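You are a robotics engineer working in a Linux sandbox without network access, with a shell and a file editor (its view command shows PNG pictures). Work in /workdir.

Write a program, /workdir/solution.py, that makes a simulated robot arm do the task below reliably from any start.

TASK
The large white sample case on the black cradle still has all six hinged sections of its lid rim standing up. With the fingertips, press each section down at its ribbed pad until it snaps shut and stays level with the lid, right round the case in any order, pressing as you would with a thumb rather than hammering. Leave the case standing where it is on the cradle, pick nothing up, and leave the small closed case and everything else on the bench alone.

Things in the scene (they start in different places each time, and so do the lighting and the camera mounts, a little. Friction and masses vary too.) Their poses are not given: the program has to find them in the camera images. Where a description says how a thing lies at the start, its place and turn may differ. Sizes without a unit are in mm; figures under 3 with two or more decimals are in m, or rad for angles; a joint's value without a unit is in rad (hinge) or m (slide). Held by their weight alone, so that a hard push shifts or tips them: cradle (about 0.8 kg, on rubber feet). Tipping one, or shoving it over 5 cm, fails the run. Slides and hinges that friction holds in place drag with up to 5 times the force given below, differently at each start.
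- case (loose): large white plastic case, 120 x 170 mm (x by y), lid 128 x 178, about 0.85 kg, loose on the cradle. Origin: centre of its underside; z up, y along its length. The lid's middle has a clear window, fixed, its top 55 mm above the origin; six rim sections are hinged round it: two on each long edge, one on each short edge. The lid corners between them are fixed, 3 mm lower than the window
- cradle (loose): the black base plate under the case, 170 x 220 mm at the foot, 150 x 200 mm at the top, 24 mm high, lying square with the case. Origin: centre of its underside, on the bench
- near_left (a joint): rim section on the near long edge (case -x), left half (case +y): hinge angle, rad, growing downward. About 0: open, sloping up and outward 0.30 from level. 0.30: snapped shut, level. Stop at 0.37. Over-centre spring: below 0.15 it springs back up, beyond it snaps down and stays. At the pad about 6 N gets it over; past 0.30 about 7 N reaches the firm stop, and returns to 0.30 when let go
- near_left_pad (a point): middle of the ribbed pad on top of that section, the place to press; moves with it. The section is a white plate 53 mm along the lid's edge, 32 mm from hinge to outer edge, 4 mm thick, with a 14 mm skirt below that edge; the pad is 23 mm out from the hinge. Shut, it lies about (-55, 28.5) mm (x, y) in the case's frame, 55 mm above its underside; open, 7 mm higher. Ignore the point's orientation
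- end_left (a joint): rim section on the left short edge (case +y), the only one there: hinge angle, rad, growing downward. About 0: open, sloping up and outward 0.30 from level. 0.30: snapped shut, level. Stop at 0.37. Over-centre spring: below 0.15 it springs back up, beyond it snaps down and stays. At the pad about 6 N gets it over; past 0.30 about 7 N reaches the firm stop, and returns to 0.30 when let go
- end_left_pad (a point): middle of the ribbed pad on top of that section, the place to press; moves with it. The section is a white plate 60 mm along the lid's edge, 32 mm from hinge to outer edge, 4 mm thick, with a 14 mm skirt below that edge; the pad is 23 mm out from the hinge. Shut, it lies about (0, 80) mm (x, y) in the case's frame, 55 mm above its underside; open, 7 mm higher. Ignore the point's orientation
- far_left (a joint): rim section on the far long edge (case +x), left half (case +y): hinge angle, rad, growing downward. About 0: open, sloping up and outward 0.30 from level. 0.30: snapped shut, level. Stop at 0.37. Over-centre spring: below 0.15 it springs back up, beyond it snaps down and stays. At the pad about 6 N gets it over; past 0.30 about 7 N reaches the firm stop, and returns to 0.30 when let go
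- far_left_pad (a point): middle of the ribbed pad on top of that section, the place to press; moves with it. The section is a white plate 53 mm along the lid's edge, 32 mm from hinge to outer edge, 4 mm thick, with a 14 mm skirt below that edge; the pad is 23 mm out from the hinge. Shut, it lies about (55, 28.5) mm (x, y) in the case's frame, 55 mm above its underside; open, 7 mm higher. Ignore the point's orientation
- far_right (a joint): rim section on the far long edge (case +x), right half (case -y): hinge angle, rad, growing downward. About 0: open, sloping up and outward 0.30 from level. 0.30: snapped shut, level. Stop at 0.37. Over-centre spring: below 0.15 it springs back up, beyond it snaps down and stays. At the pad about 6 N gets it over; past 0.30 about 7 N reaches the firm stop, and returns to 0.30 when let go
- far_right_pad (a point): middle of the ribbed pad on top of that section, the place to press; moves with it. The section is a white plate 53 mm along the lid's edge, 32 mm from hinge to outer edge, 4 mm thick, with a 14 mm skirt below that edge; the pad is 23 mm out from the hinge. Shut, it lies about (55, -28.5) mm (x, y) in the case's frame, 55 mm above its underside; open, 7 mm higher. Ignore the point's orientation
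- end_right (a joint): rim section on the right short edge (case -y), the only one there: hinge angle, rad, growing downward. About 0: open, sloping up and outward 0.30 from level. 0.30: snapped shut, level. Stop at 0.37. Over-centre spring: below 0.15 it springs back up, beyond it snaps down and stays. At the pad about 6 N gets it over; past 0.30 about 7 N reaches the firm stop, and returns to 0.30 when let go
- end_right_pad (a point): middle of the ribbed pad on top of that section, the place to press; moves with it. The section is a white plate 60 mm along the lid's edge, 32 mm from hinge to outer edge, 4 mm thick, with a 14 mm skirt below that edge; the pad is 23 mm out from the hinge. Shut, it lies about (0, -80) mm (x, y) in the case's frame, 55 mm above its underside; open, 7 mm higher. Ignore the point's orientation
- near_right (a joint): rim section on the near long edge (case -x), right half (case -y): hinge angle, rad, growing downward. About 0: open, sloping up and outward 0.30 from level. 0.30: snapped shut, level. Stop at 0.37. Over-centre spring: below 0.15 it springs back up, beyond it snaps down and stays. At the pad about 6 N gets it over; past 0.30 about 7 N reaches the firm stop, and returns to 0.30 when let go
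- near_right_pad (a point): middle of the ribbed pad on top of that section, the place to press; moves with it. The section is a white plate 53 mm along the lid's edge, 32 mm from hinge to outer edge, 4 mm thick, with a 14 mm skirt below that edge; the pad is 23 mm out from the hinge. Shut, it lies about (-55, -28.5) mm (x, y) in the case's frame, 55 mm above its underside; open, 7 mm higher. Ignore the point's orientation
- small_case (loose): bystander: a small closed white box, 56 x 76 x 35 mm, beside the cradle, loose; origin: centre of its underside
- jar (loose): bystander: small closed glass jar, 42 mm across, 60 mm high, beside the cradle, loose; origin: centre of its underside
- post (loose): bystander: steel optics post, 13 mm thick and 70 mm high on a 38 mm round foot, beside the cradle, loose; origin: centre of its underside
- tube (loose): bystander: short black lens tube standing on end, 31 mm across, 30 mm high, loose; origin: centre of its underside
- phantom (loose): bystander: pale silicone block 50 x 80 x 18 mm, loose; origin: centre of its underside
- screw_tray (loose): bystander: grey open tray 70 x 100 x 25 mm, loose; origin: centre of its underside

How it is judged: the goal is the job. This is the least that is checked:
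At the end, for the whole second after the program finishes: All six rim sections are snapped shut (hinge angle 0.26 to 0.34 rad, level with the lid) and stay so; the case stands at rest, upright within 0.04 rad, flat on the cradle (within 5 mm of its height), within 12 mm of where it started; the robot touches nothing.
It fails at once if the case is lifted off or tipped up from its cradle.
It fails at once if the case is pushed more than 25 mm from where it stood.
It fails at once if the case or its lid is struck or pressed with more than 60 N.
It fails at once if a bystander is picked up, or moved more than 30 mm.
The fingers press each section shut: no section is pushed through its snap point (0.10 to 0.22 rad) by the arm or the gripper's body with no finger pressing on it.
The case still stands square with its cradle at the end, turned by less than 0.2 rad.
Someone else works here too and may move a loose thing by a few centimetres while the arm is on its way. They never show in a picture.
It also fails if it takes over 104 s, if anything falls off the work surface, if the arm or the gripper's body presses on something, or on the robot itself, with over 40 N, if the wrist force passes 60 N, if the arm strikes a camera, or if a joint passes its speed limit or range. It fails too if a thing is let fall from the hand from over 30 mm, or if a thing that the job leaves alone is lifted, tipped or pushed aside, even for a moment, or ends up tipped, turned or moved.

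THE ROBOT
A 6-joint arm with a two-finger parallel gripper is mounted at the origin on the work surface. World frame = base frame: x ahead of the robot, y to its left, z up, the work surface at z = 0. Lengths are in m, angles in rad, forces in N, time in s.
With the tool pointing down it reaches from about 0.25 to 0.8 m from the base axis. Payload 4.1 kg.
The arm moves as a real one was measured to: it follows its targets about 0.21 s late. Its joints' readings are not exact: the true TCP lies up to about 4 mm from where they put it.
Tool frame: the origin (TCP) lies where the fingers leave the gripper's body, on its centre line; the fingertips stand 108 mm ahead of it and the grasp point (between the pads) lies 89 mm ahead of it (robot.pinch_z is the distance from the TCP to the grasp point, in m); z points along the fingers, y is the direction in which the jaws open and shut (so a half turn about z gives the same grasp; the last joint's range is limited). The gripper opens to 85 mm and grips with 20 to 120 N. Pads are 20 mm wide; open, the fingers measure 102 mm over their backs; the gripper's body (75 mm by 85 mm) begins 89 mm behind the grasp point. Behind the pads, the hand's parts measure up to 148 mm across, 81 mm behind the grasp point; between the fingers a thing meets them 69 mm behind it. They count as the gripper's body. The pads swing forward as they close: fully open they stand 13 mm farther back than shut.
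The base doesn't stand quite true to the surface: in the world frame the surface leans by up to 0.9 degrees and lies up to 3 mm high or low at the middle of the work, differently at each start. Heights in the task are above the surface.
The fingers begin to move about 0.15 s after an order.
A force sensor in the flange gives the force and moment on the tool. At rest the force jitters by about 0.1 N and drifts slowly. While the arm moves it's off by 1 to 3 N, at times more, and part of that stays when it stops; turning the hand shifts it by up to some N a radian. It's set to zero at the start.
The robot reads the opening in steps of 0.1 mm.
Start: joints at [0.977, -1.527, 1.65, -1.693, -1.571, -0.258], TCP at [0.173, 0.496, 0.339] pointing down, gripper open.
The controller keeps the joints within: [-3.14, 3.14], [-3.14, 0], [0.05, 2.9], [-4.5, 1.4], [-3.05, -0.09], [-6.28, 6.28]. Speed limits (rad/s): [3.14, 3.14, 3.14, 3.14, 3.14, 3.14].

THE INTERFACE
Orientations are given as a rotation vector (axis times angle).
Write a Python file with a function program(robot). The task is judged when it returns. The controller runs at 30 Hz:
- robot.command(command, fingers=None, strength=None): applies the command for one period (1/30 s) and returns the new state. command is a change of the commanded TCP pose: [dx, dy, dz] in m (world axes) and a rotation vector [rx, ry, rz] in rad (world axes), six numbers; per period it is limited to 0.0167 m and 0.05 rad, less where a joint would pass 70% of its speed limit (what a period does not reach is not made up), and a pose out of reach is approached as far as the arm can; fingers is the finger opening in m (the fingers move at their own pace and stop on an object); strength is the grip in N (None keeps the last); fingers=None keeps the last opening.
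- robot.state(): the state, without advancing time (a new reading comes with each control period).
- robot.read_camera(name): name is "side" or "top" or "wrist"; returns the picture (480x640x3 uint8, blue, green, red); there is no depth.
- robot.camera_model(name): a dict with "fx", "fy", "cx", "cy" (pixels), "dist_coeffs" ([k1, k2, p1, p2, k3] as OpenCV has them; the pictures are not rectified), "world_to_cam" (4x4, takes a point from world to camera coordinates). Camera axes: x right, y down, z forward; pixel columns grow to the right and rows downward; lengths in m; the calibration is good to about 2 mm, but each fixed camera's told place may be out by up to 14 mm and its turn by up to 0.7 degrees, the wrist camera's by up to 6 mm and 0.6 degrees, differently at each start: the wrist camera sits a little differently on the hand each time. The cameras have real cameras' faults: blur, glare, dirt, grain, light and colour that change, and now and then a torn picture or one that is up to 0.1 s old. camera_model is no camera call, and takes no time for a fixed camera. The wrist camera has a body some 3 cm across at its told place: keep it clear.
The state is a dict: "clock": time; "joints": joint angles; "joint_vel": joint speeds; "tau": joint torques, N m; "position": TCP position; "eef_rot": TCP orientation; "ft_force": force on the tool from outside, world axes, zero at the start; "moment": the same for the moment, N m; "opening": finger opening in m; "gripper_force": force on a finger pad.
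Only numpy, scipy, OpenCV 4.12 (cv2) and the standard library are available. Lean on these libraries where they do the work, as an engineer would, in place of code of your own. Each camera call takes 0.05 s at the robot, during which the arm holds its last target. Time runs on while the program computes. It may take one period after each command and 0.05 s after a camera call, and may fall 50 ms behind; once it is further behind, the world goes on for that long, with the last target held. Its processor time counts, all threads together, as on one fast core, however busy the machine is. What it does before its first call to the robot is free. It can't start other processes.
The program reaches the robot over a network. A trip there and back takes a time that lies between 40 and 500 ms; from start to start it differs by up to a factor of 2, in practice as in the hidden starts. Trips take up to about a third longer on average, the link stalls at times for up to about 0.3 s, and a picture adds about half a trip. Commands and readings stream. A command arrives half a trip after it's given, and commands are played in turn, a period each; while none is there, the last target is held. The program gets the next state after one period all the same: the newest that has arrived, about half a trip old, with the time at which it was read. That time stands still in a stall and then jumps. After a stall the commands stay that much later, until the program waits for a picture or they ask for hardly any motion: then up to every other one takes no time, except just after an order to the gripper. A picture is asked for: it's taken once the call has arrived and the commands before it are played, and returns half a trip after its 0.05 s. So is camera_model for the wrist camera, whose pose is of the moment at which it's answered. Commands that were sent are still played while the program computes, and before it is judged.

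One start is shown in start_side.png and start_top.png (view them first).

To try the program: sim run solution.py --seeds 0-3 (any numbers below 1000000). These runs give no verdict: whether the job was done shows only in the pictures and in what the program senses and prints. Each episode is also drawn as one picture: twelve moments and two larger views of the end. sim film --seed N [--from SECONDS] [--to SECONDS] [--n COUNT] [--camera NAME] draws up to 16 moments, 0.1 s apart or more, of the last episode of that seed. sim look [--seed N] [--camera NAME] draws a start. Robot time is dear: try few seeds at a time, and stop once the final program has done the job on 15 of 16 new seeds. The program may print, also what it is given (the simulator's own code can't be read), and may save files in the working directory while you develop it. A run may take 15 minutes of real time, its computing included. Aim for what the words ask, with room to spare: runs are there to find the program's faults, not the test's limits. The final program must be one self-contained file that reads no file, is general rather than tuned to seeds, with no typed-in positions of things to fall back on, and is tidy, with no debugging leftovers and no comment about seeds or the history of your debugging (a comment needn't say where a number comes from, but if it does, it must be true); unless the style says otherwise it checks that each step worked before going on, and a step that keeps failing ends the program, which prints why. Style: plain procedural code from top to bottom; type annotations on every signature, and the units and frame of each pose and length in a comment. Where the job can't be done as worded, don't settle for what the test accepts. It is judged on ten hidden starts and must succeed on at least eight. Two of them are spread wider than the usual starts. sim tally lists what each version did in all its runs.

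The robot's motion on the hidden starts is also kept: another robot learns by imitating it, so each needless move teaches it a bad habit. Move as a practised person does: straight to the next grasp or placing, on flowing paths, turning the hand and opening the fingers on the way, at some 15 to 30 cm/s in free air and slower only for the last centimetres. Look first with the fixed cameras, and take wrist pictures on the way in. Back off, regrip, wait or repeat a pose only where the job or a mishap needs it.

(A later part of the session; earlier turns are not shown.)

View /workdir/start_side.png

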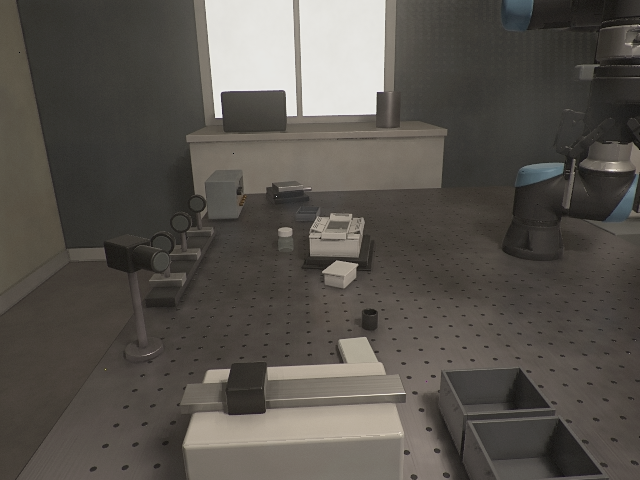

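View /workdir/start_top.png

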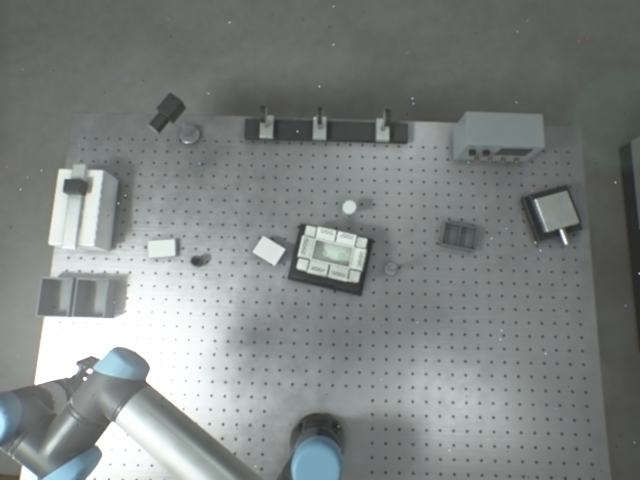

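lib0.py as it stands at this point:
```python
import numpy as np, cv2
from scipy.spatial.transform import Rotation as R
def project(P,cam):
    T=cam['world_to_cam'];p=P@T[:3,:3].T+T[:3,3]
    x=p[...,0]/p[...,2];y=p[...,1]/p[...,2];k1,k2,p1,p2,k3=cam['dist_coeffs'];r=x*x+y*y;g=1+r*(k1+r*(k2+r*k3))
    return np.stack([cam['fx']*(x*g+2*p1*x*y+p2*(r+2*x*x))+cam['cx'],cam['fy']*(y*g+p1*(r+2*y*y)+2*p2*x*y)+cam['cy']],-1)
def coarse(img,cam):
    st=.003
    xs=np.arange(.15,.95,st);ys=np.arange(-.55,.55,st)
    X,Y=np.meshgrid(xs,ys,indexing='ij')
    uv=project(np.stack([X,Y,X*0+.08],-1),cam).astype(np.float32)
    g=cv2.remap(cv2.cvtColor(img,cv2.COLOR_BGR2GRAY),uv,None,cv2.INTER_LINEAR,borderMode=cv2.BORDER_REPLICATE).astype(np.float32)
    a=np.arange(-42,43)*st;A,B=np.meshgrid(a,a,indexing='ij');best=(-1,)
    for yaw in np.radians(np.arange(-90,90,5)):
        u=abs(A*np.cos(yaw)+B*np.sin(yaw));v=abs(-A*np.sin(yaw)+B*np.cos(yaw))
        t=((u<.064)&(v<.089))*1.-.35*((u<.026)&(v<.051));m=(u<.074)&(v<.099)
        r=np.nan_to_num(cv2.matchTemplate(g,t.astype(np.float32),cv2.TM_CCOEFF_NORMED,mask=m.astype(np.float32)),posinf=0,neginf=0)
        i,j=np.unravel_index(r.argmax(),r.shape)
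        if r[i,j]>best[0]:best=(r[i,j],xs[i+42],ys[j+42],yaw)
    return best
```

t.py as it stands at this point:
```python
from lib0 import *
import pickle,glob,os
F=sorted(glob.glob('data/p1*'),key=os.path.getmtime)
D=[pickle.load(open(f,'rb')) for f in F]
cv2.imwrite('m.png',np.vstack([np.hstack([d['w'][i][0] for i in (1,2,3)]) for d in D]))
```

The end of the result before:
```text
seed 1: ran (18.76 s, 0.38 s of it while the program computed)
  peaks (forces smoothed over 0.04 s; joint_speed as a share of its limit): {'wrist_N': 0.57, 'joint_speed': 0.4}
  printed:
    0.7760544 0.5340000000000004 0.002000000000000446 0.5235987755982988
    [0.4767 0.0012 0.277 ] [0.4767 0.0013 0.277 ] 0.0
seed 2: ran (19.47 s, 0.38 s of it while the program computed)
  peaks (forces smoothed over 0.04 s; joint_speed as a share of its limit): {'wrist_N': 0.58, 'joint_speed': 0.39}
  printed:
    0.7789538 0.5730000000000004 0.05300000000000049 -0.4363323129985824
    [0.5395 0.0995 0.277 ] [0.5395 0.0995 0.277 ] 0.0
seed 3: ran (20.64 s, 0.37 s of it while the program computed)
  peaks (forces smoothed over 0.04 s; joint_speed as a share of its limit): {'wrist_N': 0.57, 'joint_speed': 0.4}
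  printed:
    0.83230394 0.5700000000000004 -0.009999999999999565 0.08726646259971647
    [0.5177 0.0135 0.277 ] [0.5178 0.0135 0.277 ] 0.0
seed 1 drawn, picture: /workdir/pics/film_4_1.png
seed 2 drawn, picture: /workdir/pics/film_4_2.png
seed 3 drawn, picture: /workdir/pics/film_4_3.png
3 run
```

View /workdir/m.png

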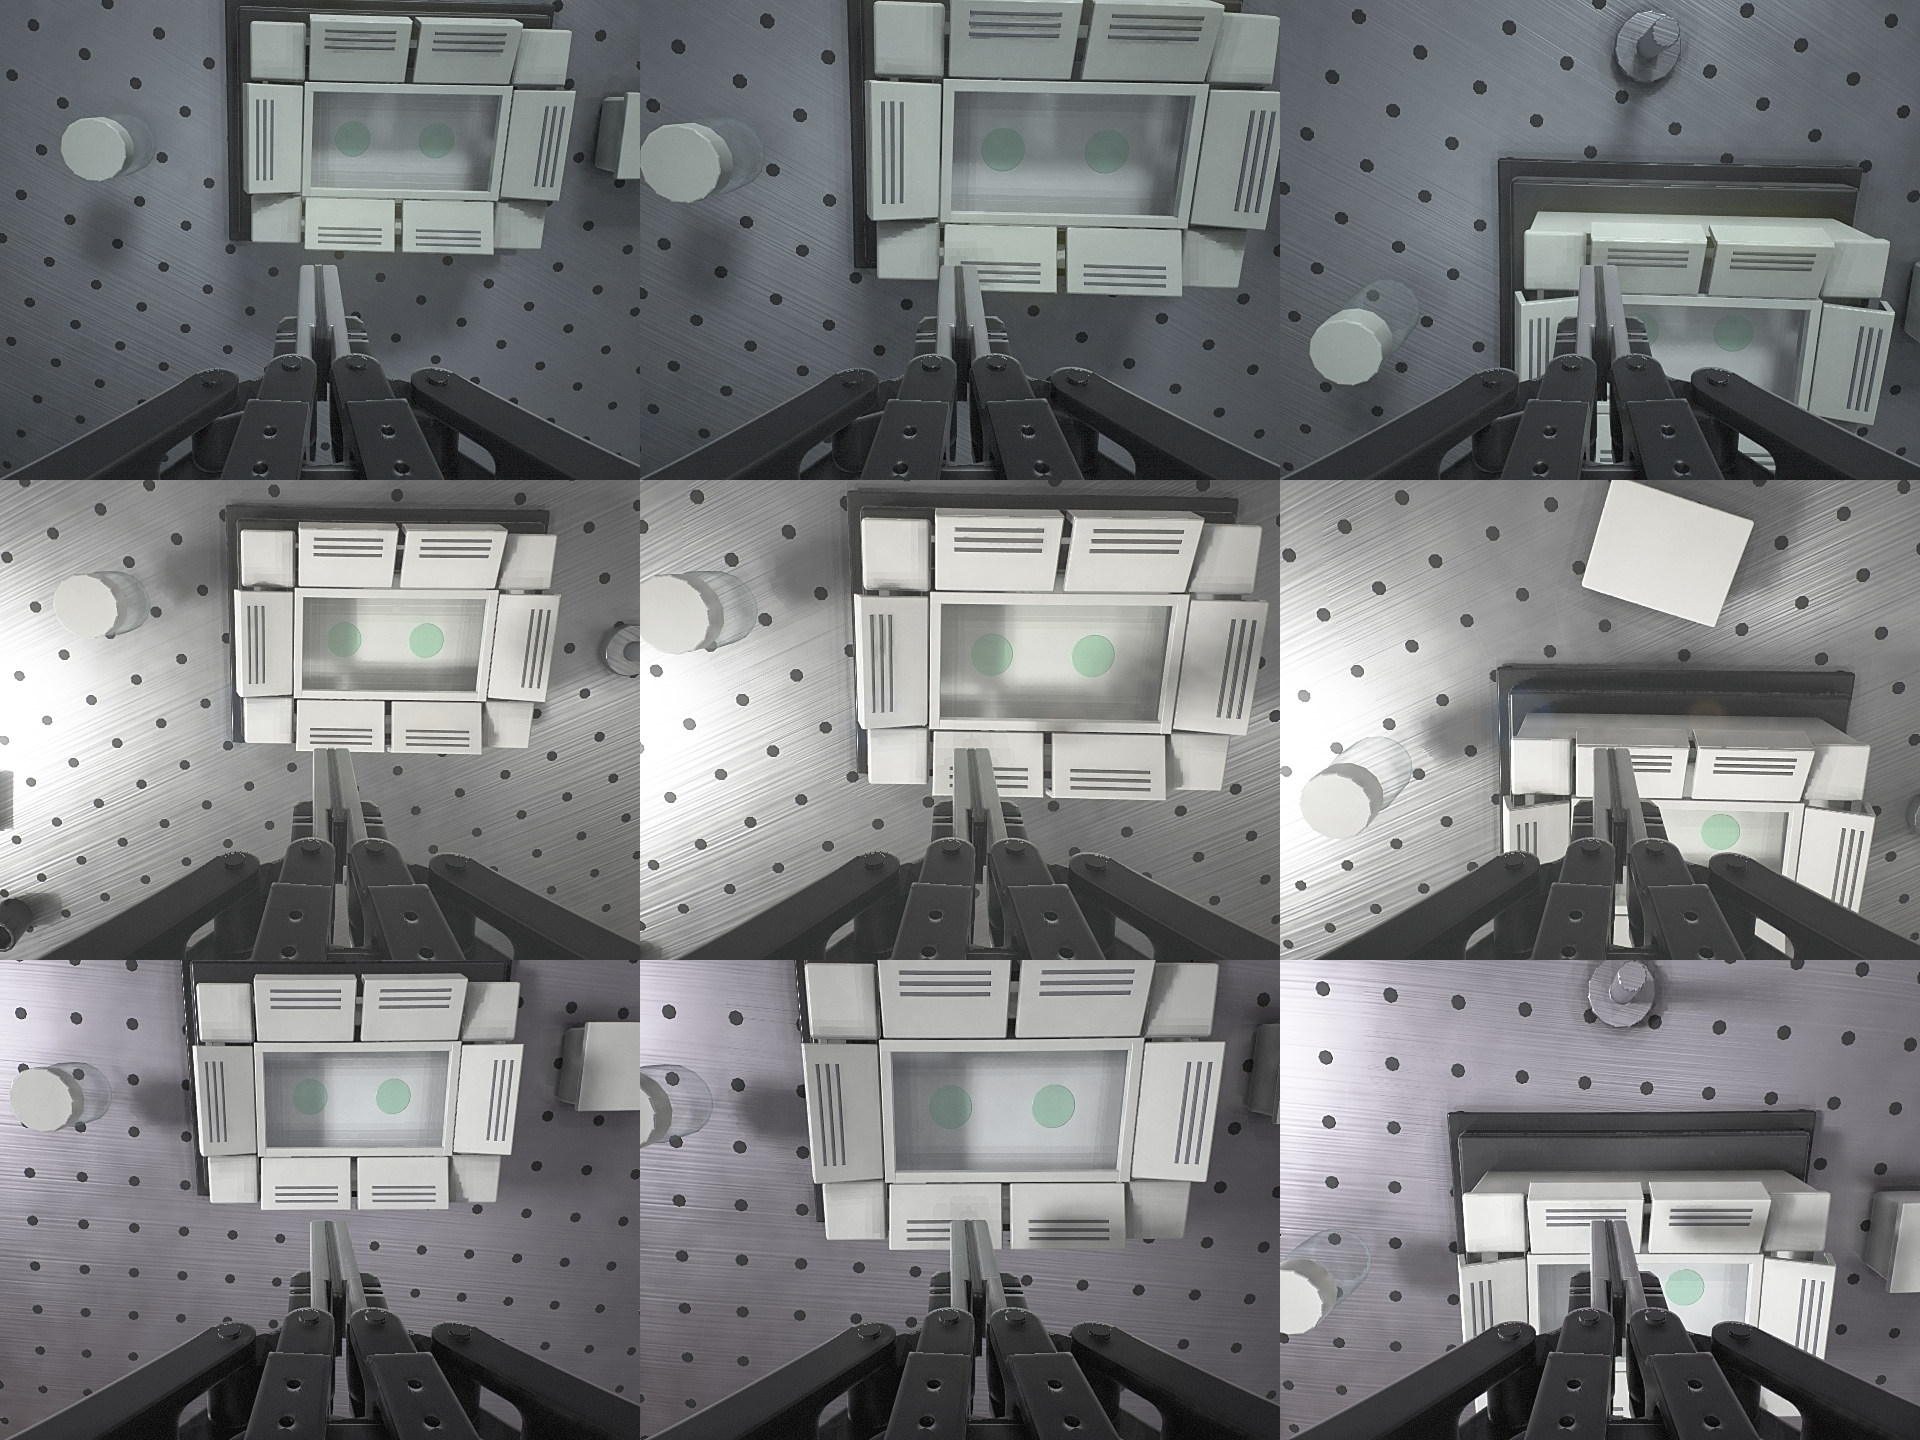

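```bash
cd /workdir; cat > t.py <<'E'
from lib0 import *
import pickle,glob,os
np.set_printoptions(precision=4,suppress=True)
F=sorted(glob.glob('data/p1*'),key=os.path.getmtime)
D=[pickle.load(open(f,'rb')) for f in F]
rows=[]
for d in D:
    sc,x,y,yaw=coarse(*d['top'])
    img,cam,s=d['w'][1]
    a=np.arange(240,-240,-1)*.0004;b=np.arange(290,-290,-1)*.0004
    A,B=np.meshgrid(a,b,indexing='ij')
    P=np.stack([A,B,A*0],-1)@R.from_euler('z',yaw).as_matrix().T+[x,y,.086]
    row=[cv2.remap(img,project(P,cam).astype(np.float32),None,cv2.INTER_CUBIC)]
    for k,sg in((1,0),(0,1),(0,-1)):
        img,cam,s=d['w'][k]
        T=np.eye(4);T[:3,:3]=R.from_rotvec(s['eef_rot']).as_matrix();T[:3,3]=s['position']
        H=np.linalg.inv(cam['world_to_cam']@T);print(H[:3,3],R.from_matrix(H[:3,:3]).as_euler('xyz',degrees=True))
        tip=np.array([[.01,-.007,.108],[.01,.007,.108],[.01,.007,.08],[.01,-.007,.08]]) if k else np.array([[.01,sg*.0427,.095],[.01,sg*.0497,.095],[-.01,sg*.0427,.095]])
        uv=project(tip@T[:3,:3].T+T[:3,3],cam);o=(uv[:2].mean(0)-[40,25]).astype(int)
        c=cv2.resize(img[o[1]:o[1]+96,o[0]:o[0]+80],None,fx=5,fy=5,interpolation=cv2.INTER_CUBIC)
        for p in uv:cv2.circle(c,tuple(((p-o+.5)*5).astype(int)),3,(0,0,255),-1)
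        row.append(c)
    rows.append(np.hstack(row))
cv2.imwrite('m.png',np.vstack(rows))
E
python3 t.py
```

View /workdir/m.png

```text
[ 0.0746 -0.0069 -0.0821] [-14.4089   0.0133  90.0012]
[ 0.0746 -0.0069 -0.0821] [-14.4091   0.013   90.0014]
[ 0.0746 -0.0069 -0.0821] [-14.4091   0.013   90.0014]
[ 0.0747 -0.0069 -0.0821] [-14.4081   0.0128  90.002 ]
[ 0.0746 -0.0069 -0.0821] [-14.4089   0.0123  90.0007]
[ 0.0746 -0.0069 -0.0821] [-14.4089   0.0123  90.0007]
[ 0.0746 -0.0069 -0.0821] [-14.4098   0.0124  90.0013]
[ 0.0746 -0.0069 -0.0821] [-14.4084   0.0131  90.0001]
[ 0.0746 -0.0069 -0.0821] [-14.4084   0.0131  90.0001]
```

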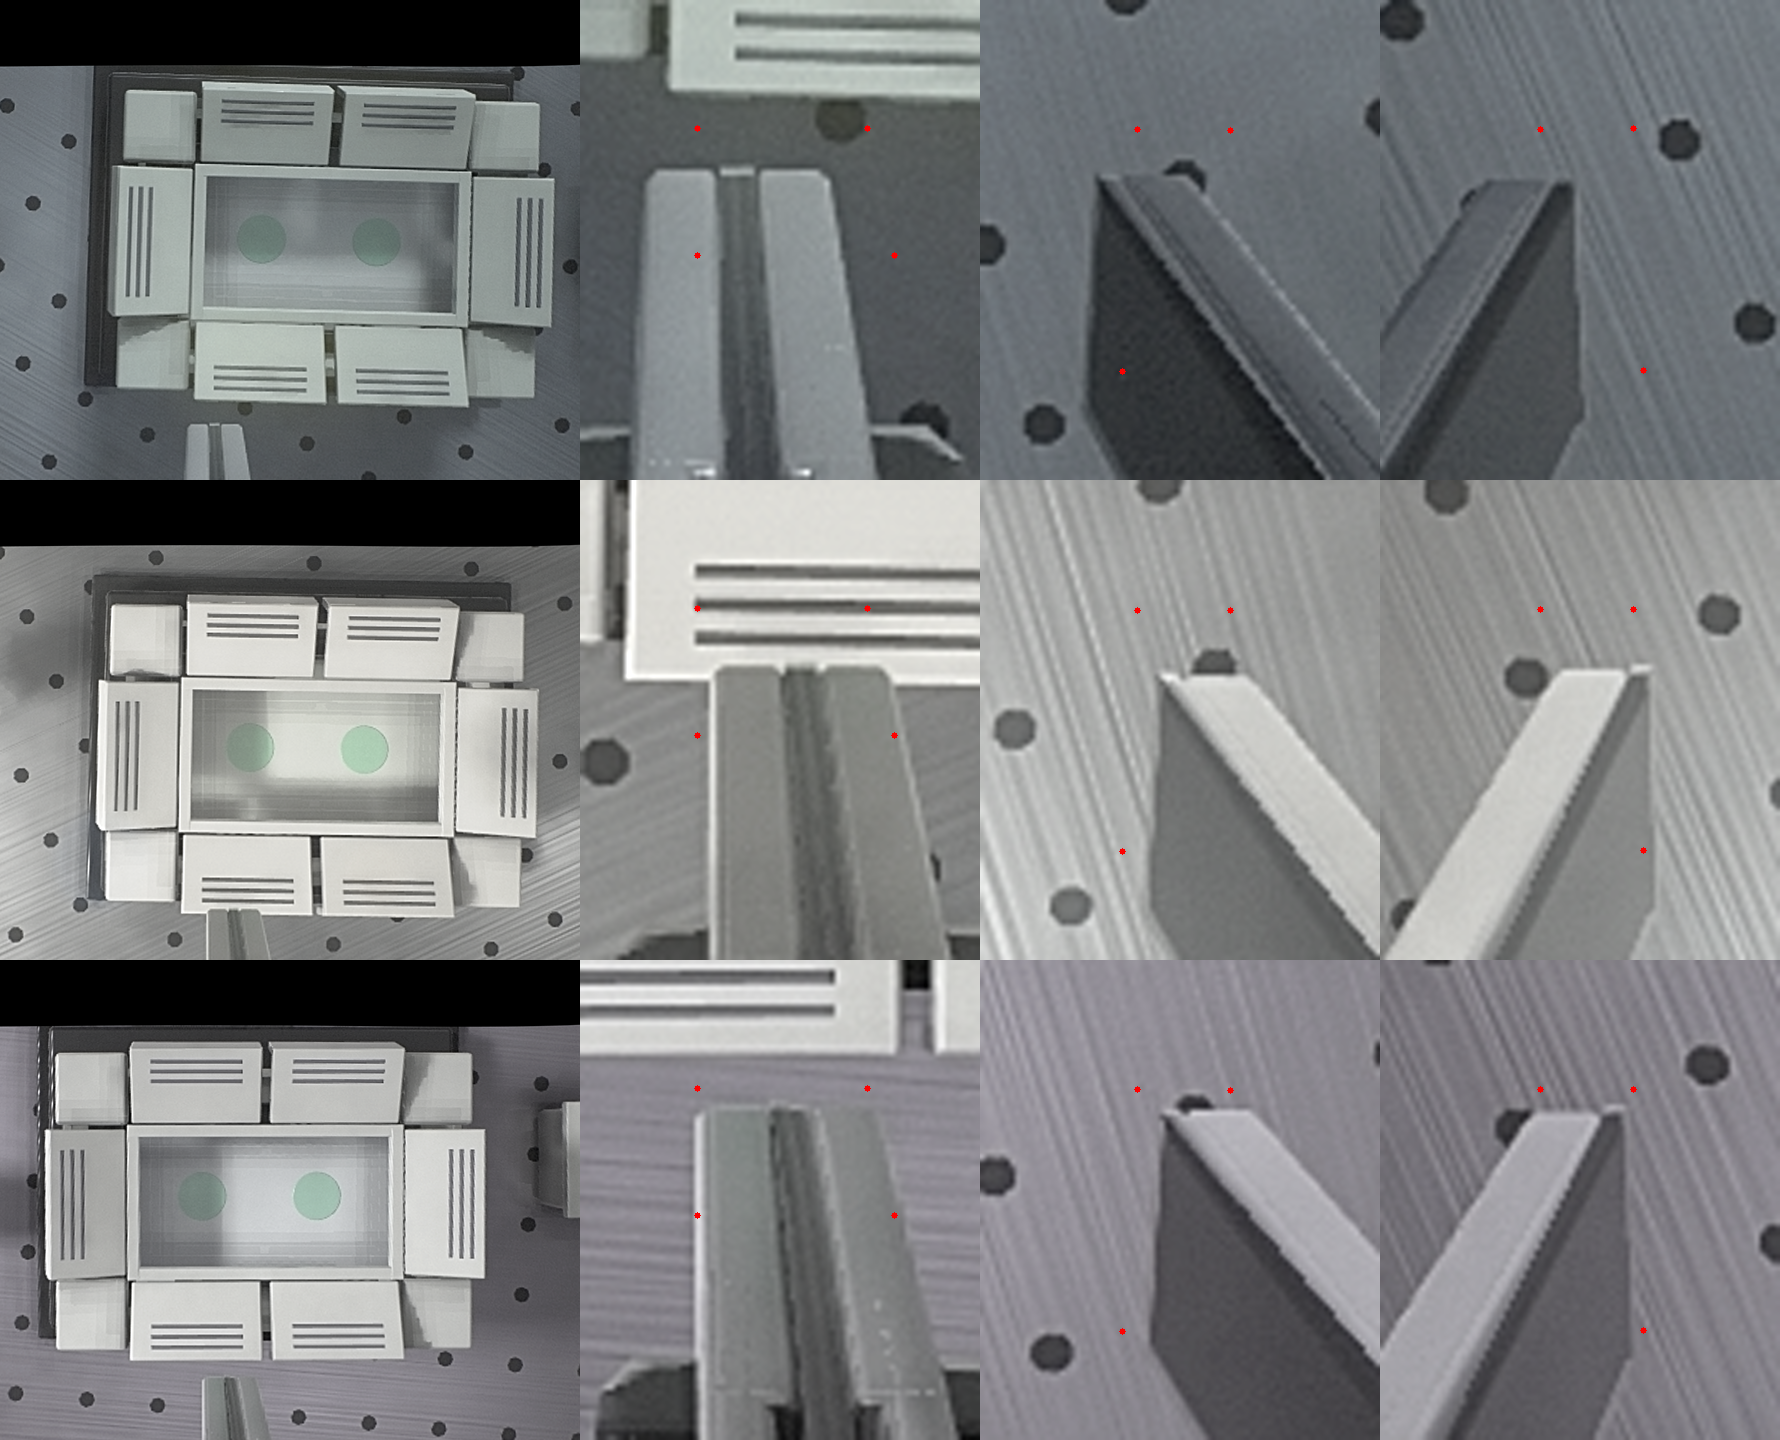

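```bash
cd /workdir; cat > vis.py <<'E'
"""Press the six hinged rim sections of the sample case shut with the closed fingertips.

Units are m, rad, s and N throughout, and px in pictures. Frames:
  world  the robot's base frame, z up;
  tool   origin at the TCP, z along the fingers, y along the jaws' travel;
  lid    the case's axes, with the origin in the middle of the window's top face.
A "lid pose" is [x, y, z, yaw] of the lid frame in the world.
"""
from typing import Any

import cv2
import numpy as np
from scipy.optimize import least_squares
from scipy.spatial import cKDTree
from scipy.spatial.transform import Rotation

# The case (m, lid frame unless said otherwise).
LID_HEIGHT = 0.024 + 0.055              # above the work surface: cradle plus case
LID_HALF = np.array([0.064, 0.089])     # half sizes, x and y
WINDOW_HALF = np.array([0.026, 0.051])  # half sizes, x and y
PAD_RADIUS = 0.023                      # from the hinge to the middle of the pad
RIB_RADII = (0.019, 0.023, 0.027)       # from the hinge to the pad's three dark ribs
OPEN_SLOPE = 0.30                       # rad above level
# In order round the case: name -> (middle of the hinge, outward direction, rib length).
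SECTIONS = {
    "near_left": (np.array([-0.032, 0.0285, 0]), np.array([-1.0, 0, 0]), 0.037),
    "end_left": (np.array([0, 0.057, 0]), np.array([0, 1.0, 0]), 0.044),
    "far_left": (np.array([0.032, 0.0285, 0]), np.array([1.0, 0, 0]), 0.037),
    "far_right": (np.array([0.032, -0.0285, 0]), np.array([1.0, 0, 0]), 0.037),
    "end_right": (np.array([0, -0.057, 0]), np.array([0, -1.0, 0]), 0.044),
    "near_right": (np.array([-0.032, -0.0285, 0]), np.array([-1.0, 0, 0]), 0.037),
}

# The closed fingertips (m, tool frame).
TIP_LENGTH = 0.108
TIP_HALF = np.array([0.010, 0.0073, 0])  # half sizes of their end face

UP = np.array([0, 0, 1.0])


class StepFailed(Exception):
    """A step did not work, and trying it again did not help."""


# ---------------------------------------------------------------- geometry

def lid_to_world(points: np.ndarray, lid: np.ndarray) -> np.ndarray:
    """Take points (..., 3) from the lid frame to the world (m), given the lid pose."""
    return points @ Rotation.from_rotvec(lid[3] * UP).as_matrix().T + lid[:3]


def tool_to_world(state: dict) -> np.ndarray:
    """The 4x4 transform (m) from the tool frame to the world in a robot state."""
    transform = np.eye(4)
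    transform[:3, :3] = Rotation.from_rotvec(state["eef_rot"]).as_matrix()
    transform[:3, 3] = state["position"]
    return transform


def project(points: np.ndarray, camera: dict) -> np.ndarray:
    """Pixels (..., 2) at which a camera sees world points (..., 3) (m)."""
    pose = camera["world_to_cam"]
    pixels, _ = cv2.projectPoints(points.reshape(-1, 3), cv2.Rodrigues(pose[:3, :3])[0], pose[:3, 3],
                                  intrinsics(camera), camera["dist_coeffs"])
    return pixels.reshape(*points.shape[:-1], 2).astype(np.float32)


def back_project(pixels: np.ndarray, camera: dict, height: float) -> np.ndarray:
    """World points (..., 3) (m) where the rays through pixels (..., 2) meet the plane z = height."""
    flat = cv2.undistortPoints(pixels.reshape(-1, 1, 2), intrinsics(camera), camera["dist_coeffs"])
    pose = np.linalg.inv(camera["world_to_cam"])
    rays = cv2.convertPointsToHomogeneous(flat)[:, 0] @ pose[:3, :3].T
    points = pose[:3, 3] + rays * (height - pose[2, 3]) / rays[:, 2:]
    return points.reshape(*pixels.shape[:-1], 3)


def intrinsics(camera: dict) -> np.ndarray:
    """The camera's 3x3 matrix (px)."""
    return np.array([[camera["fx"], 0, camera["cx"]], [0, camera["fy"], camera["cy"]], [0, 0, 1]])


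def rib_ends(name: str, slope: float) -> np.ndarray:
    """End points (3, 2, 3) (m, lid frame) of the ribs of a section that slopes up by slope (rad)."""
    hinge, outward, length = SECTIONS[name]
    middles = hinge + np.outer(RIB_RADII, outward * np.cos(slope) + UP * np.sin(slope))
    half = np.abs(np.cross(UP, outward)) * length / 2
    return np.stack([middles - half, middles + half], axis=1)


# ---------------------------------------------------------------- vision

def find_stripes(picture: np.ndarray) -> np.ndarray:
    """End points (n, 2, 2) (px) of the thin, straight, dark stripes in a wrist picture."""
    grey = cv2.GaussianBlur(cv2.cvtColor(picture, cv2.COLOR_BGR2GRAY).astype(np.float32), (0, 0), 0.8)
    darkness = 1 - grey / (cv2.morphologyEx(grey, cv2.MORPH_CLOSE, np.ones((7, 7))) + 1)
    mask = (darkness > 0.08) & (darkness > 0.5 * cv2.dilate(darkness, np.ones((7, 7))))
    stripes = []
    for outline in cv2.findContours(mask.astype(np.uint8), cv2.RETR_LIST, cv2.CHAIN_APPROX_NONE)[0]:
        width, length = sorted(cv2.minAreaRect(outline)[1])
        if 35 < length < 140 and width < 7:
            direction, middle = cv2.fitLine(outline, cv2.DIST_L2, 0, 0.01, 0.01).reshape(2, 2)
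            along = (outline[:, 0] - middle) @ direction
            stripes.append(middle + np.outer([along.min() - 0.5, along.max() + 0.5], direction))
    return np.reshape(stripes, (-1, 2, 2))


def fit_lid(picture: np.ndarray, camera: dict, guess: np.ndarray, shut: set[str]) -> np.ndarray | None:
    """The lid pose that puts the pads' ribs on the stripes of a wrist picture, or None."""
    stripes = find_stripes(picture)
    if len(stripes) < 7:
        return None
    ribs = np.concatenate([rib_ends(name, 0.0 if name in shut else OPEN_SLOPE) for name in SECTIONS])
    rib_middles, rib_spans = ribs.mean(axis=1), ribs[:, 1] - ribs[:, 0]
    seen = back_project(stripes, camera, guess[2] + rib_middles[:, 2].mean())
    rib_like = np.abs(np.linalg.norm(seen[:, 1] - seen[:, 0], axis=1) - 0.0405) < 0.008
    stripes, seen = stripes[rib_like], seen[rib_like]
    tree = cKDTree(seen.mean(axis=1)[:, :2])
    best_score, lid = 0.0, guess
    for first, last in seen:
        for middle, span in zip(rib_middles, rib_spans):
            turn = np.arctan2(*(last - first)[1::-1]) - np.arctan2(span[1], span[0]) - guess[3]
            turn = (turn + np.pi / 2) % np.pi - np.pi / 2
            if abs(turn) > np.pi / 4:
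                continue
            trial = np.array([0, 0, guess[2], guess[3] + turn])
            trial[:2] = ((first + last) / 2 - lid_to_world(middle, trial))[:2]
            gaps, _ = tree.query(lid_to_world(rib_middles, trial)[:, :2])
            score = np.maximum(1 - gaps / 0.005, 0).sum()
            if score > best_score:
                best_score, lid = score, trial
    for reach in (0.004, 0.002, 0.0012):
        expected = project(lid_to_world(ribs, lid), camera)
        gaps, nearest = cKDTree(stripes.mean(axis=1)).query(expected.mean(axis=1))
        ok = gaps < reach*2000
        if ok.sum()<5: return None
        obs = stripes[nearest[ok]].copy()
        flip = np.sum((obs[:,1]-obs[:,0])*(expected[ok,1]-expected[ok,0]),1)<0
        obs[flip]=obs[flip,::-1]
        fit = least_squares(lambda p: (back_project(obs, camera, (p[2]+ribs[ok][...,2]).reshape(-1,1)) - lid_to_world(ribs[ok], p))[...,:2].ravel(), lid, loss="soft_l1", f_scale=0.0005)
        lid = fit.x
    return lid, ok, fit.fun.reshape(-1,2,2), len(stripes)


def tip_scores(picture, mount):
    grey = cv2.GaussianBlur(np.log(cv2.cvtColor(picture, cv2.COLOR_BGR2GRAY).astype(np.float32) + 10), (0, 0), 0.8)
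    gx, gy = cv2.Sobel(grey, -1, 1, 0)/8, cv2.Sobel(grey, -1, 0, 1)/8
    def edge(g, a, b):
        px = project(np.linspace(a, b, 24), mount)
        return np.abs(np.mean([np.tanh(cv2.getRectSubPix(g, (61, 61), tuple(map(float,p)))/0.06) for p in px], axis=0))
    x,y,z=TIP_HALF[0],TIP_HALF[1],TIP_LENGTH
    S=0
    for s in (-1,1):
        S=S+edge(gx,[x,s*y,z-.002],[x,s*y,z-.02])+edge(gx,[x,s*y,z-.02],[x,s*y,z-.04])+edge(gy,[x,s*.002,z],[x,s*(y-.001),z])
        S=S+edge(gx,[x,s*.0017,z],[x,s*.0017,z-.012])-edge(gx,[x,s*.0017,z+.002],[x,s*.0017,z+.012])
    return S
E
cat > t.py <<'E'
from lib0 import coarse,R
from vis import *
import pickle,glob,os,time
np.set_printoptions(precision=2,suppress=True,linewidth=200)
F=sorted(glob.glob('data/p1*'),key=os.path.getmtime)
for f in F:
    d=pickle.load(open(f,'rb'))
    sc,x,y,yaw=coarse(*d['top']);print(x,y,yaw)
    for k in range(1,6):
        img,cam,s=d['w'][k]
        mount=dict(cam,world_to_cam=cam['world_to_cam']@tool_to_world(s))
        S=tip_scores(img,mount);i,j=np.unravel_index(S.argmax(),S.shape)
        tip=np.array([.01,0,.108]);off=back_project((project(tip,mount)+[j-30,i-30]).astype(float),mount,.108)-tip
        if k==1:M=np.eye(4);M[:3,3]=off
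        t=time.process_time();r=fit_lid(img,cam,np.array([x,y,.079,yaw]),set());t=time.process_time()-t
        r2=fit_lid(img,dict(cam,world_to_cam=mount['world_to_cam']@M@np.linalg.inv(tool_to_world(s))),np.array([x,y,.079,yaw]),set())
        print(k,'tip',j-30,i-30,'%.2f'%S.max(),off*1e3,'t %.2f'%t,r and (r[0]*1e3,r2[0]*1e3,int(r[1].sum()),r[3],float(r[2].std()*1e3)))
        if k==1:print((r[2].reshape(-1,2)@R.from_euler('z',yaw).as_matrix()[:2,:2]).reshape(-1,4).T*1e3)
E
python3 t.py
```

```text
0.5340000000000004 0.002000000000000446 0.5235987755982988
1 tip -10 9 7.46 [-3.92 -4.11  0.  ] t 0.03 (array([540.39, -15.37,  76.02, 497.04]), array([545.84, -16.97,  76.02, 497.04]), 18, 20, 0.3228606283182995)
[[ 0.13  0.09 -0.05  0.05 -0.43  0.24 -0.12 -0.08 -0.15 -0.3  -0.35 -0.29  0.01 -0.24  0.06  0.17  0.24  0.19]
 [-0.31 -0.37  0.13  0.3   0.32  0.3  -0.35 -0.37  0.13 -0.25 -0.34 -0.41  0.22  0.21  0.19 -0.8  -0.82 -0.85]
 [ 0.09  0.06  0.08  0.45  0.86  0.23 -0.23 -0.2  -0.15 -0.29 -0.24 -0.23  0.24  0.33 -0.09  0.19  0.17  0.05]
 [ 0.59  0.49  0.39 -0.28 -0.16  0.05  0.46  0.11  0.28  0.07  0.22 -0.14  0.37  0.34  0.37 -0.22 -0.27 -0.33]]
2 tip -9 9 5.56 [-3.92 -3.7   0.  ] t 0.02 (array([540.33, -15.69,  76.37, 497.16]), array([545.78, -17.29,  76.37, 497.16]), 16, 19, 0.29435133919461753)
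3 tip -9 8 4.78 [-3.48 -3.7   0.  ] t 0.02 (array([539.87, -16.14,  76.87, 497.99]), array([545.32, -17.75,  76.87, 497.99]), 9, 14, 0.332243519224932)
4 tip -11 9 4.84 [-3.92 -4.52  0.  ] t 0.03 (array([542.65, -21.98,  76.68, 495.59]), array([544.25, -16.53,  76.68, 495.59]), 15, 21, 0.3188161784642388)
5 tip -10 9 6.58 [-3.92 -4.11  0.  ] t 0.03 (array([549.25, -19.52,  76.15, 495.28]), array([543.85, -17.75,  76.15, 495.28]), 18, 19, 0.31597129481926645)
0.5730000000000004 0.05300000000000049 -0.4363323129985824
1 tip 3 12 5.75 [-5.23  1.28 -0.  ] t 0.03 (array([ 552.69,   48.16,   74.28, -454.69]), array([ 557.97,   47.11,   74.28, -454.69]), 18, 27, 0.24414891691614915)
[[ 0.15  0.24  0.   -0.08 -0.49 -0.3  -0.17 -0.16 -0.09 -0.26 -0.21 -0.17  0.02 -0.21 -0.36  0.3   0.21  0.13]
 [ 0.1   0.08  0.03  0.11  0.03  0.02 -0.   -0.13  0.29 -0.52 -0.7  -0.34  0.22  0.18  0.16 -0.31 -0.31 -0.3 ]
 [ 0.05 -0.16  0.03  0.22  0.21  0.19 -0.12 -0.09 -0.06 -0.23 -0.1  -0.    0.43  0.55  0.2   0.08  0.17  0.14]
 [ 0.47  0.4   0.32 -0.15 -0.05 -0.02  0.07  0.16  0.24 -0.02  0.03 -0.43  0.27  0.26  0.23 -0.2  -0.2  -0.22]]
2 tip 3 12 5.99 [-5.23  1.28  0.  ] t 0.03 (array([ 552.61,   48.22,   74.78, -452.88]), array([ 557.89,   47.17,   74.78, -452.88]), 15, 24, 0.2672156598108759)
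3 tip 4 12 6.87 [-5.23  1.7   0.  ] t 0.03 (array([ 550.14,   47.82,   71.84, -445.68]), array([ 555.42,   46.78,   71.84, -445.68]), 5, 17, 0.5310413327100961)
4 tip 3 12 5.49 [-5.23  1.28  0.  ] t 0.03 (array([ 557.95,   43.32,   74.87, -455.39]), array([ 559.  ,   48.6 ,   74.87, -455.39]), 14, 21, 0.2931028359034568)
5 tip 4 12 5.37 [-5.23  1.7   0.  ] t 0.02 (array([ 563.27,   48.35,   74.41, -454.86]), array([ 558.03,   49.56,   74.41, -454.86]), 18, 21, 0.31064912927839994)
0.5700000000000004 -0.009999999999999565 0.08726646259971647
1 tip 2 5 5.20 [-2.17  0.84  0.  ] t 0.03 (array([567.39,  -1.36,  75.15,  89.21]), array([569.48,  -0.33,  75.15,  89.21]), 18, 24, 0.2833288836430133)
[[ 0.27  0.09  0.16 -0.5  -0.31 -0.12 -0.15 -0.15 -0.27 -0.21 -0.25 -0.27  0.04 -0.34 -0.16  0.18  0.33  0.38]
 [ 0.01  0.03  0.05  0.02  0.05  0.1  -0.18 -0.04  0.1  -0.48 -0.89 -0.77  0.3   0.29  0.24 -0.03 -0.54 -0.47]
 [ 0.31  0.17 -0.08  0.04  0.54  0.01 -0.1  -0.1  -0.07 -0.24 -0.14 -0.01  0.22  0.18  0.14  0.25 -0.    0.2 ]
 [ 0.47  0.46 -0.13  0.11  0.17  0.23  0.26  0.59  0.38 -0.44 -0.12 -0.32  0.08  0.04  0.03 -0.14 -0.11 -0.07]]
2 tip 2 4 6.88 [-1.74  0.84 -0.  ] t 0.02 (array([567.37,  -1.78,  75.72,  90.18]), array([569.46,  -0.75,  75.72,  90.18]), 15, 18, 0.31307927496366983)
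3 tip 2 4 7.51 [-1.74  0.84 -0.  ] t 0.02 None
4 tip 1 4 4.56 [-1.74  0.43  0.  ] t 0.02 (array([567.83,  -1.48,  76.14,  89.43]), array([566.8 ,   0.61,  76.14,  89.43]), 12, 16, 0.2769148210112764)
5 tip 2 3 4.78 [-1.3   0.84  0.  ] t 0.03 (array([567.99,  -1.19,  75.8 ,  89.91]), array([565.87,  -2.15,  75.8 ,  89.91]), 18, 25, 0.2674348994862273)
```

```bash
cd /workdir; (cat vis.py; sed 's/project(/project0(/g' lib0.py) > p2.py; cat >> p2.py <<'E'
import pickle
def program(robot):
    np.set_printoptions(precision=4,suppress=True)
    s=robot.state(); d={'s':s,'w':[],'log':[]}
    d['top']=(robot.read_camera('top'),robot.camera_model('top'))
    def shot():
        i=robot.read_camera('wrist');s=robot.state();d['w'].append((i,robot.camera_model('wrist'),s));return d['w'][-1]
    sc,x,y,yaw=coarse(*d['top']);print(sc,x,y,yaw)
    cur=[s['position'].copy(),R.from_rotvec(s['eef_rot'])]
    Rz=R.from_euler('z',yaw);Rt=Rz*R.from_euler('x',np.pi)
    def cmd(v):
        s=robot.command(v,fingers=0.0);cur[0]=cur[0]+v[:3];d['log'].append(np.r_[s['clock'],cur[0],s['position'],s['ft_force'],s['opening']]);return s
    def go(p,r,T,wait=15):
        n=int(T*30);u=np.linspace(0,1,n+1);w=np.diff(u**3*(10-15*u+6*u*u))
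        dp=np.r_[p-cur[0],(r*cur[1].inv()).as_rotvec()]
        for k in w:cmd(dp*k)
        for k in range(wait):cmd(np.zeros(6))
        cur[1]=r
    c=np.array([x,y,.079+.108])
    go(c+Rz.apply([-.05,.028,.08]),Rt,3);img,cam,s=shot()
    mount=dict(cam,world_to_cam=cam['world_to_cam']@tool_to_world(s))
    S=tip_scores(img,mount);i,j=np.unravel_index(S.argmax(),S.shape)
    tip=np.array([.01,0,.108]);off=back_project((project(tip,mount)+[j-30,i-30]).astype(float),mount,.108)-tip
    M=np.eye(4);M[:3,3]=off
    lid=fit_lid(img,dict(cam,world_to_cam=mount['world_to_cam']@M@np.linalg.inv(tool_to_world(s))),np.array([x,y,.079,yaw]),set())[0]
    print(off,lid);d['lid']=lid
    for n in ['near_left','end_left','far_left']:
        h,o,_=SECTIONS[n];p=lid_to_world(h+o*(.027-abs(o)@TIP_HALF),lid)+UP*.108
        go(p+UP*.02,Rt,1,5);f0=robot.state()['ft_force'][2]
        while cur[0][2]>p[2]-.012:
            if cmd(np.r_[0,0,-.005/30,0,0,0])['ft_force'][2]-f0>11:break
        go(cur[0],Rt,.1,10)
        go(p+UP*.02,Rt,.8,0)
    go(lid_to_world(np.array([-.05,-.028,.07+.108]),lid),Rt,1.5);shot()
    d['side']=(robot.read_camera('side'),robot.camera_model('side'))
    pickle.dump(d,open('data/p2_%d.pkl'%(d['top'][0].sum()),'wb'))
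E
sim run p2.py --seeds 4-5; python3 -c "import matplotlib" ; cat > plot.py <<'E'
import numpy as np,cv2
def plot(L,z0,W=1800,H=420):
    im=np.full((H,W,3),255,np.uint8);t=np.arange(len(L))/len(L)*W
    Y=lambda v:H-(v+10)*H/45
    for v in range(-10,36,5):cv2.line(im,(0,int(Y(v))),(W,int(Y(v))),(210,)*3 if v else (0,0,0));cv2.putText(im,str(v),(0,int(Y(v))),0,.4,(0,0,0))
    for k in t[::30]:cv2.line(im,(int(k),0),(int(k),H),(230,)*3)
    for v,c in(((L[:,3]-z0)*1e3,(0,180,0)),((L[:,6]-z0)*1e3,(255,0,0)),(L[:,9],(0,0,255)),(np.hypot(L[:,7],L[:,8]),(200,0,200))):
        cv2.polylines(im,[np.c_[t,Y(v)].astype(np.int32)],False,c,1,cv2.LINE_AA)
    return im
E
cat > t.py <<'E'
from plot import *
import pickle,glob,os
D=[pickle.load(open(f,'rb')) for f in sorted(glob.glob('data/p2*'),key=os.path.getmtime)]
r=[plot(np.array(d['log'])[100:],d['lid'][2]+.108,1920) for d in D]
r.append(np.hstack([D[0]['w'][1][0],D[1]['w'][0][0],D[1]['w'][1][0]]))
cv2.imwrite('m.png',np.vstack(r))
E
python3 t.py
```

View /workdir/m.png

```text
seed 4: ran (28.02 s, 0.33 s of it while the program computed)
  peaks (forces smoothed over 0.04 s; joint_speed as a share of its limit): {'wrist_N': 34.43, 'joint_speed': 0.29}
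  printed:
    0.77691454 0.5790000000000004 -0.06399999999999961 -0.4363323129985824
    [ 0.0013 -0.      0.    ] [ 0.5895 -0.068   0.0736 -0.4581]
seed 5: ran (27.96 s, 0.37 s of it while the program computed)
  peaks (forces smoothed over 0.04 s; joint_speed as a share of its limit): {'wrist_N': 35.4, 'joint_speed': 0.27}
  printed:
    0.8506076 0.5280000000000004 -0.021999999999999575 -0.2617993877991494
    [ 0.0043  0.0024 -0.    ] [ 0.5301 -0.0236  0.0713 -0.241 ]
seed 4 drawn, picture: /workdir/pics/film_6_4.png
seed 5 drawn, picture: /workdir/pics/film_6_5.png
2 run
Traceback (most recent call last):
  File "<string>", line 1, in <module>
    import matplotlib
ModuleNotFoundError: No module named 'matplotlib'
```

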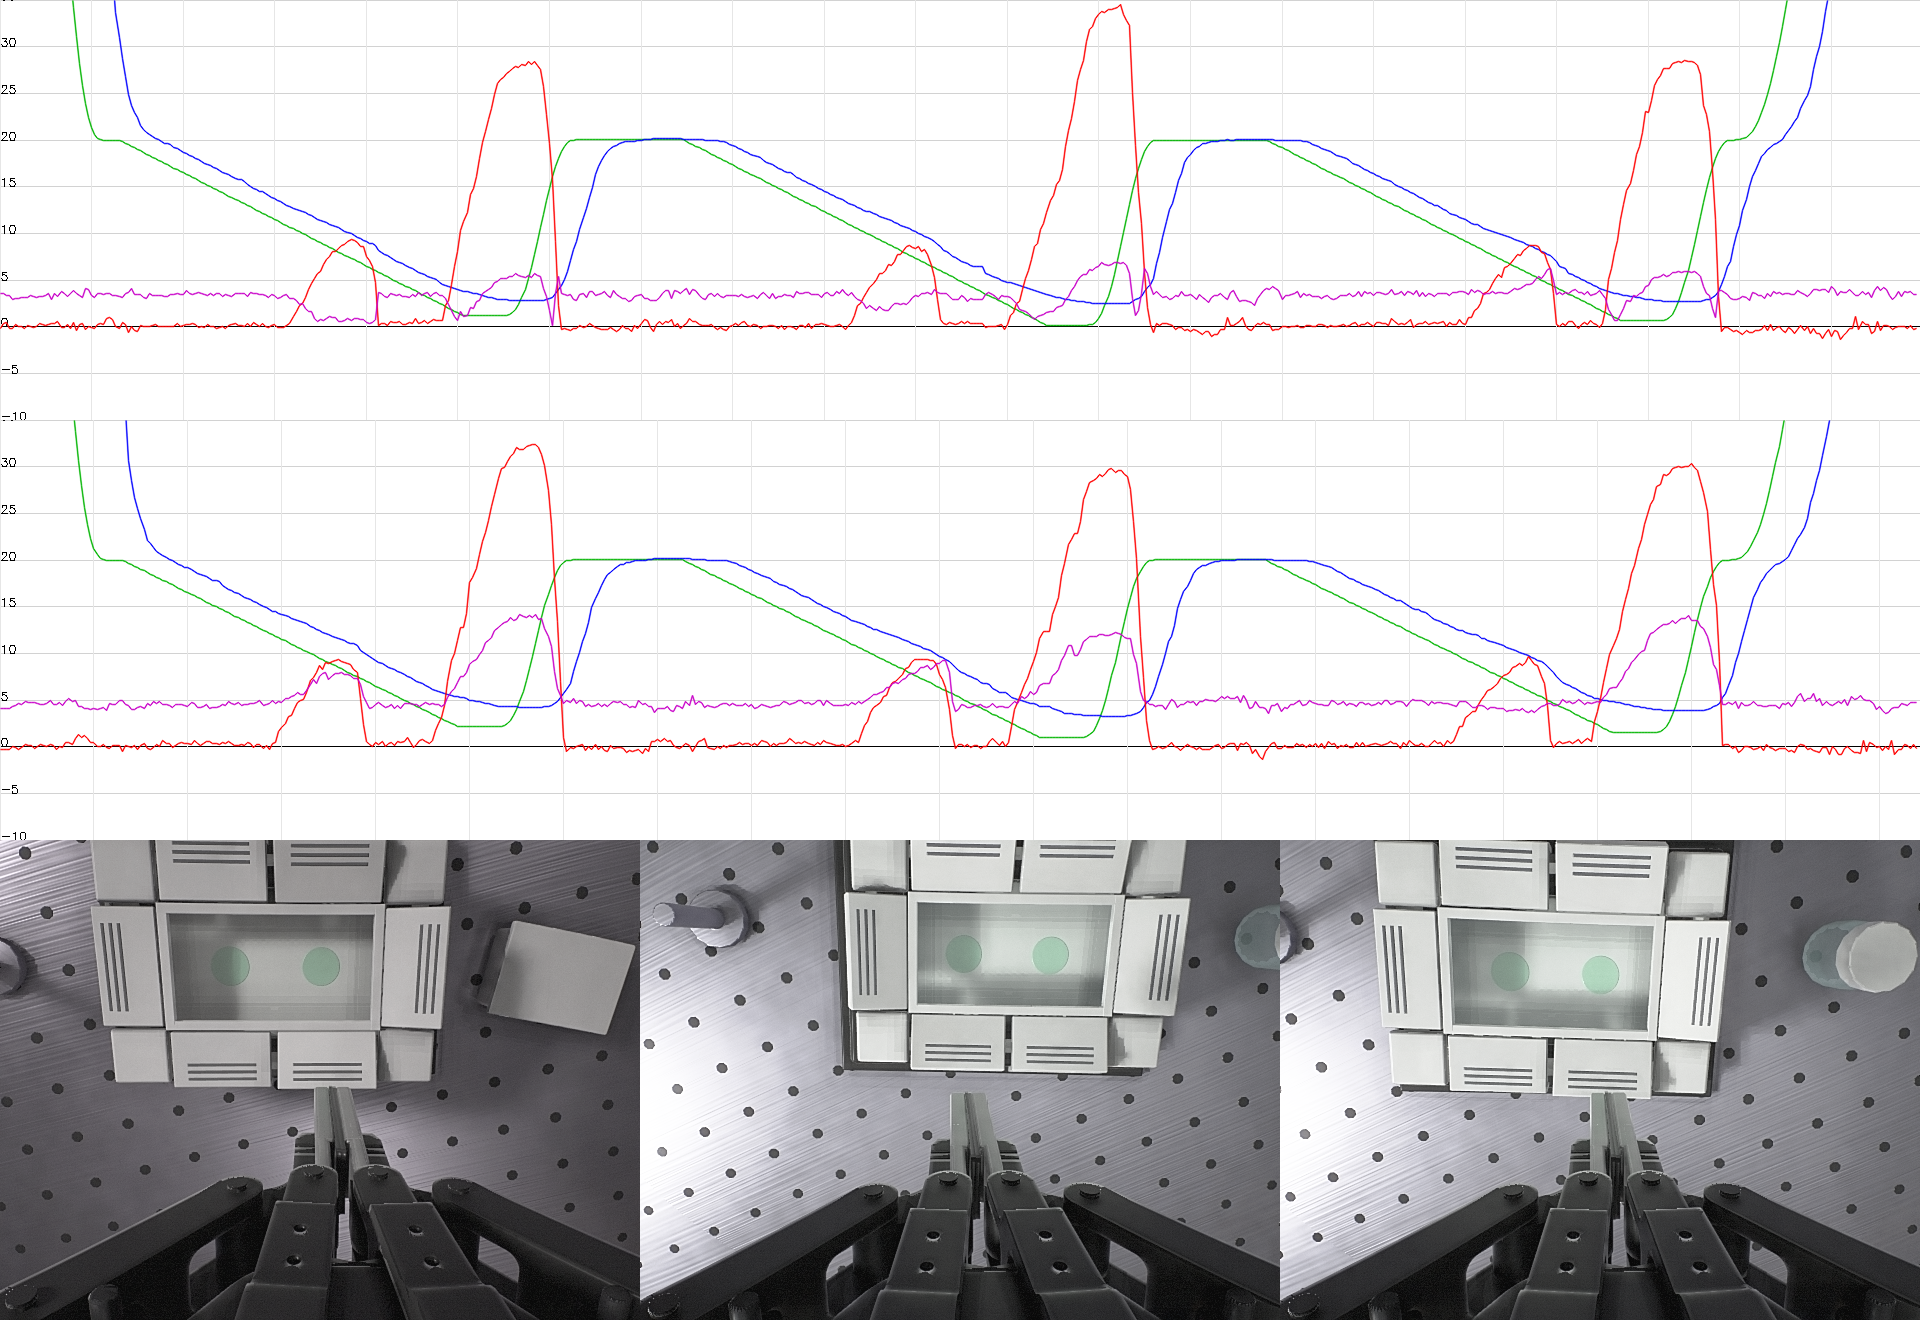

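```bash
cd /workdir; cat > t.py <<'E'
from lib0 import coarse,R
from vis import *
import pickle,glob,os,time
np.set_printoptions(precision=2,suppress=True,linewidth=200)
V=[]
for f in sorted(glob.glob('data/p[12]*'),key=os.path.getmtime):
    d=pickle.load(open(f,'rb'));sc,x,y,yaw=coarse(*d['top'])
    for k in ((1,2,4,5) if 'p1' in f else (0,1)):
        shut={'near_left','end_left','far_left'} if 'p2' in f and k else set()
        img,cam,s=d['w'][k];lid,ok,_,_=fit_lid(img,cam,np.array([x,y,.079,yaw]),shut)
        st=find_stripes(img);ex=project(lid_to_world(np.concatenate([rib_ends(n,0 if n in shut else .3) for n in SECTIONS]),lid),cam)
        o=st[cKDTree(st.mean(1)).query(ex.mean(1))[1]];fl=np.sum((o[:,1]-o[:,0])*(ex[:,1]-ex[:,0]),1)<0;o[fl]=o[fl,::-1]
        V.append((cam,shut,lid,ok,o))
    if 'log' in d:
        L=np.array(d['log']);f=L[:,9];z=(L[:,6]-.108)*1e3
        from scipy.ndimage import label
        l,n=label(f>2)
        for i in range(1,n+1):m=l==i;print('seg',z[m][0].round(1),z[m][-1].round(1),np.average(z[m],weights=f[m]).round(1),f[m].max().round(1))
def ribs(q,shut):
    out=[]
    for n,(h,o,L) in SECTIONS.items():
        a=0 if n in shut else .3;L=q[2] if L<.04 else q[3]
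        m=h-UP*q[0]+np.outer(q[1]+q[4]*np.array([-1,0,1]),o*np.cos(a)+UP*np.sin(a))+q[0]*(UP*np.cos(a)-o*np.sin(a));hf=abs(np.cross(UP,o))*L/2
        out.append(np.stack([m-hf,m+hf],1))
    return np.concatenate(out)
def res(p):
    return np.concatenate([(back_project(o,c,(p[7+4*i]+ribs(p,s)[...,2]).reshape(-1,1))-lid_to_world(ribs(p,s),p[5+4*i:9+4*i]))[ok][...,:2].ravel() for i,(c,s,l,ok,o) in enumerate(V)])*1e3
r=least_squares(res,np.r_[.002,.023,.037,.044,.004,np.concatenate([v[2] for v in V])],loss='soft_l1',f_scale=.3,x_scale=.001)
print(r.x[:5]*1e3,r.fun.std());print(r.x[5:].reshape(-1,4)*1e3)
E
python3 t.py
```

```text
seg 168.3 168.3 168.3 2.3
seg 83.8 80.0 81.7 9.4
seg 75.8 75.3 74.4 28.5
seg 84.1 80.1 82.1 8.7
seg 75.8 75.6 74.1 34.5
seg 82.1 78.6 80.3 8.7
seg 75.0 75.1 74.2 28.5
seg 87.7 83.7 85.6 9.3
seg 79.5 78.8 78.1 32.4
seg 86.6 82.7 84.6 9.4
seg 78.9 78.3 77.1 29.8
seg 86.0 82.2 84.0 9.7
seg 78.8 78.2 77.7 30.3
[ 2.67 23.14 37.02 44.12  4.  ] 0.1780052653867272
[[ 540.39  -14.9    78.32  497.19]
 [ 540.35  -15.16   78.17  496.52]
 [ 542.44  -21.64   78.84  495.78]
 [ 548.98  -19.5    78.43  495.29]
 [ 553.16   48.37   76.62 -454.59]
 [ 553.13   48.45   76.58 -453.78]
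 [ 558.11   43.61   77.06 -455.23]
 [ 563.12   48.44   76.78 -454.89]
 [ 567.6    -1.13   77.6    88.91]
 [ 567.62   -1.5    77.57   89.17]
 [ 567.76   -1.34   78.47   89.32]
 [ 567.8    -1.3    78.2    89.83]
 [ 533.88  -26.83   73.7  -240.95]
 [ 536.51  -27.81   74.31 -262.38]
 [ 590.91  -68.38   75.84 -457.87]
 [ 591.76  -68.66   75.95 -469.73]]
```

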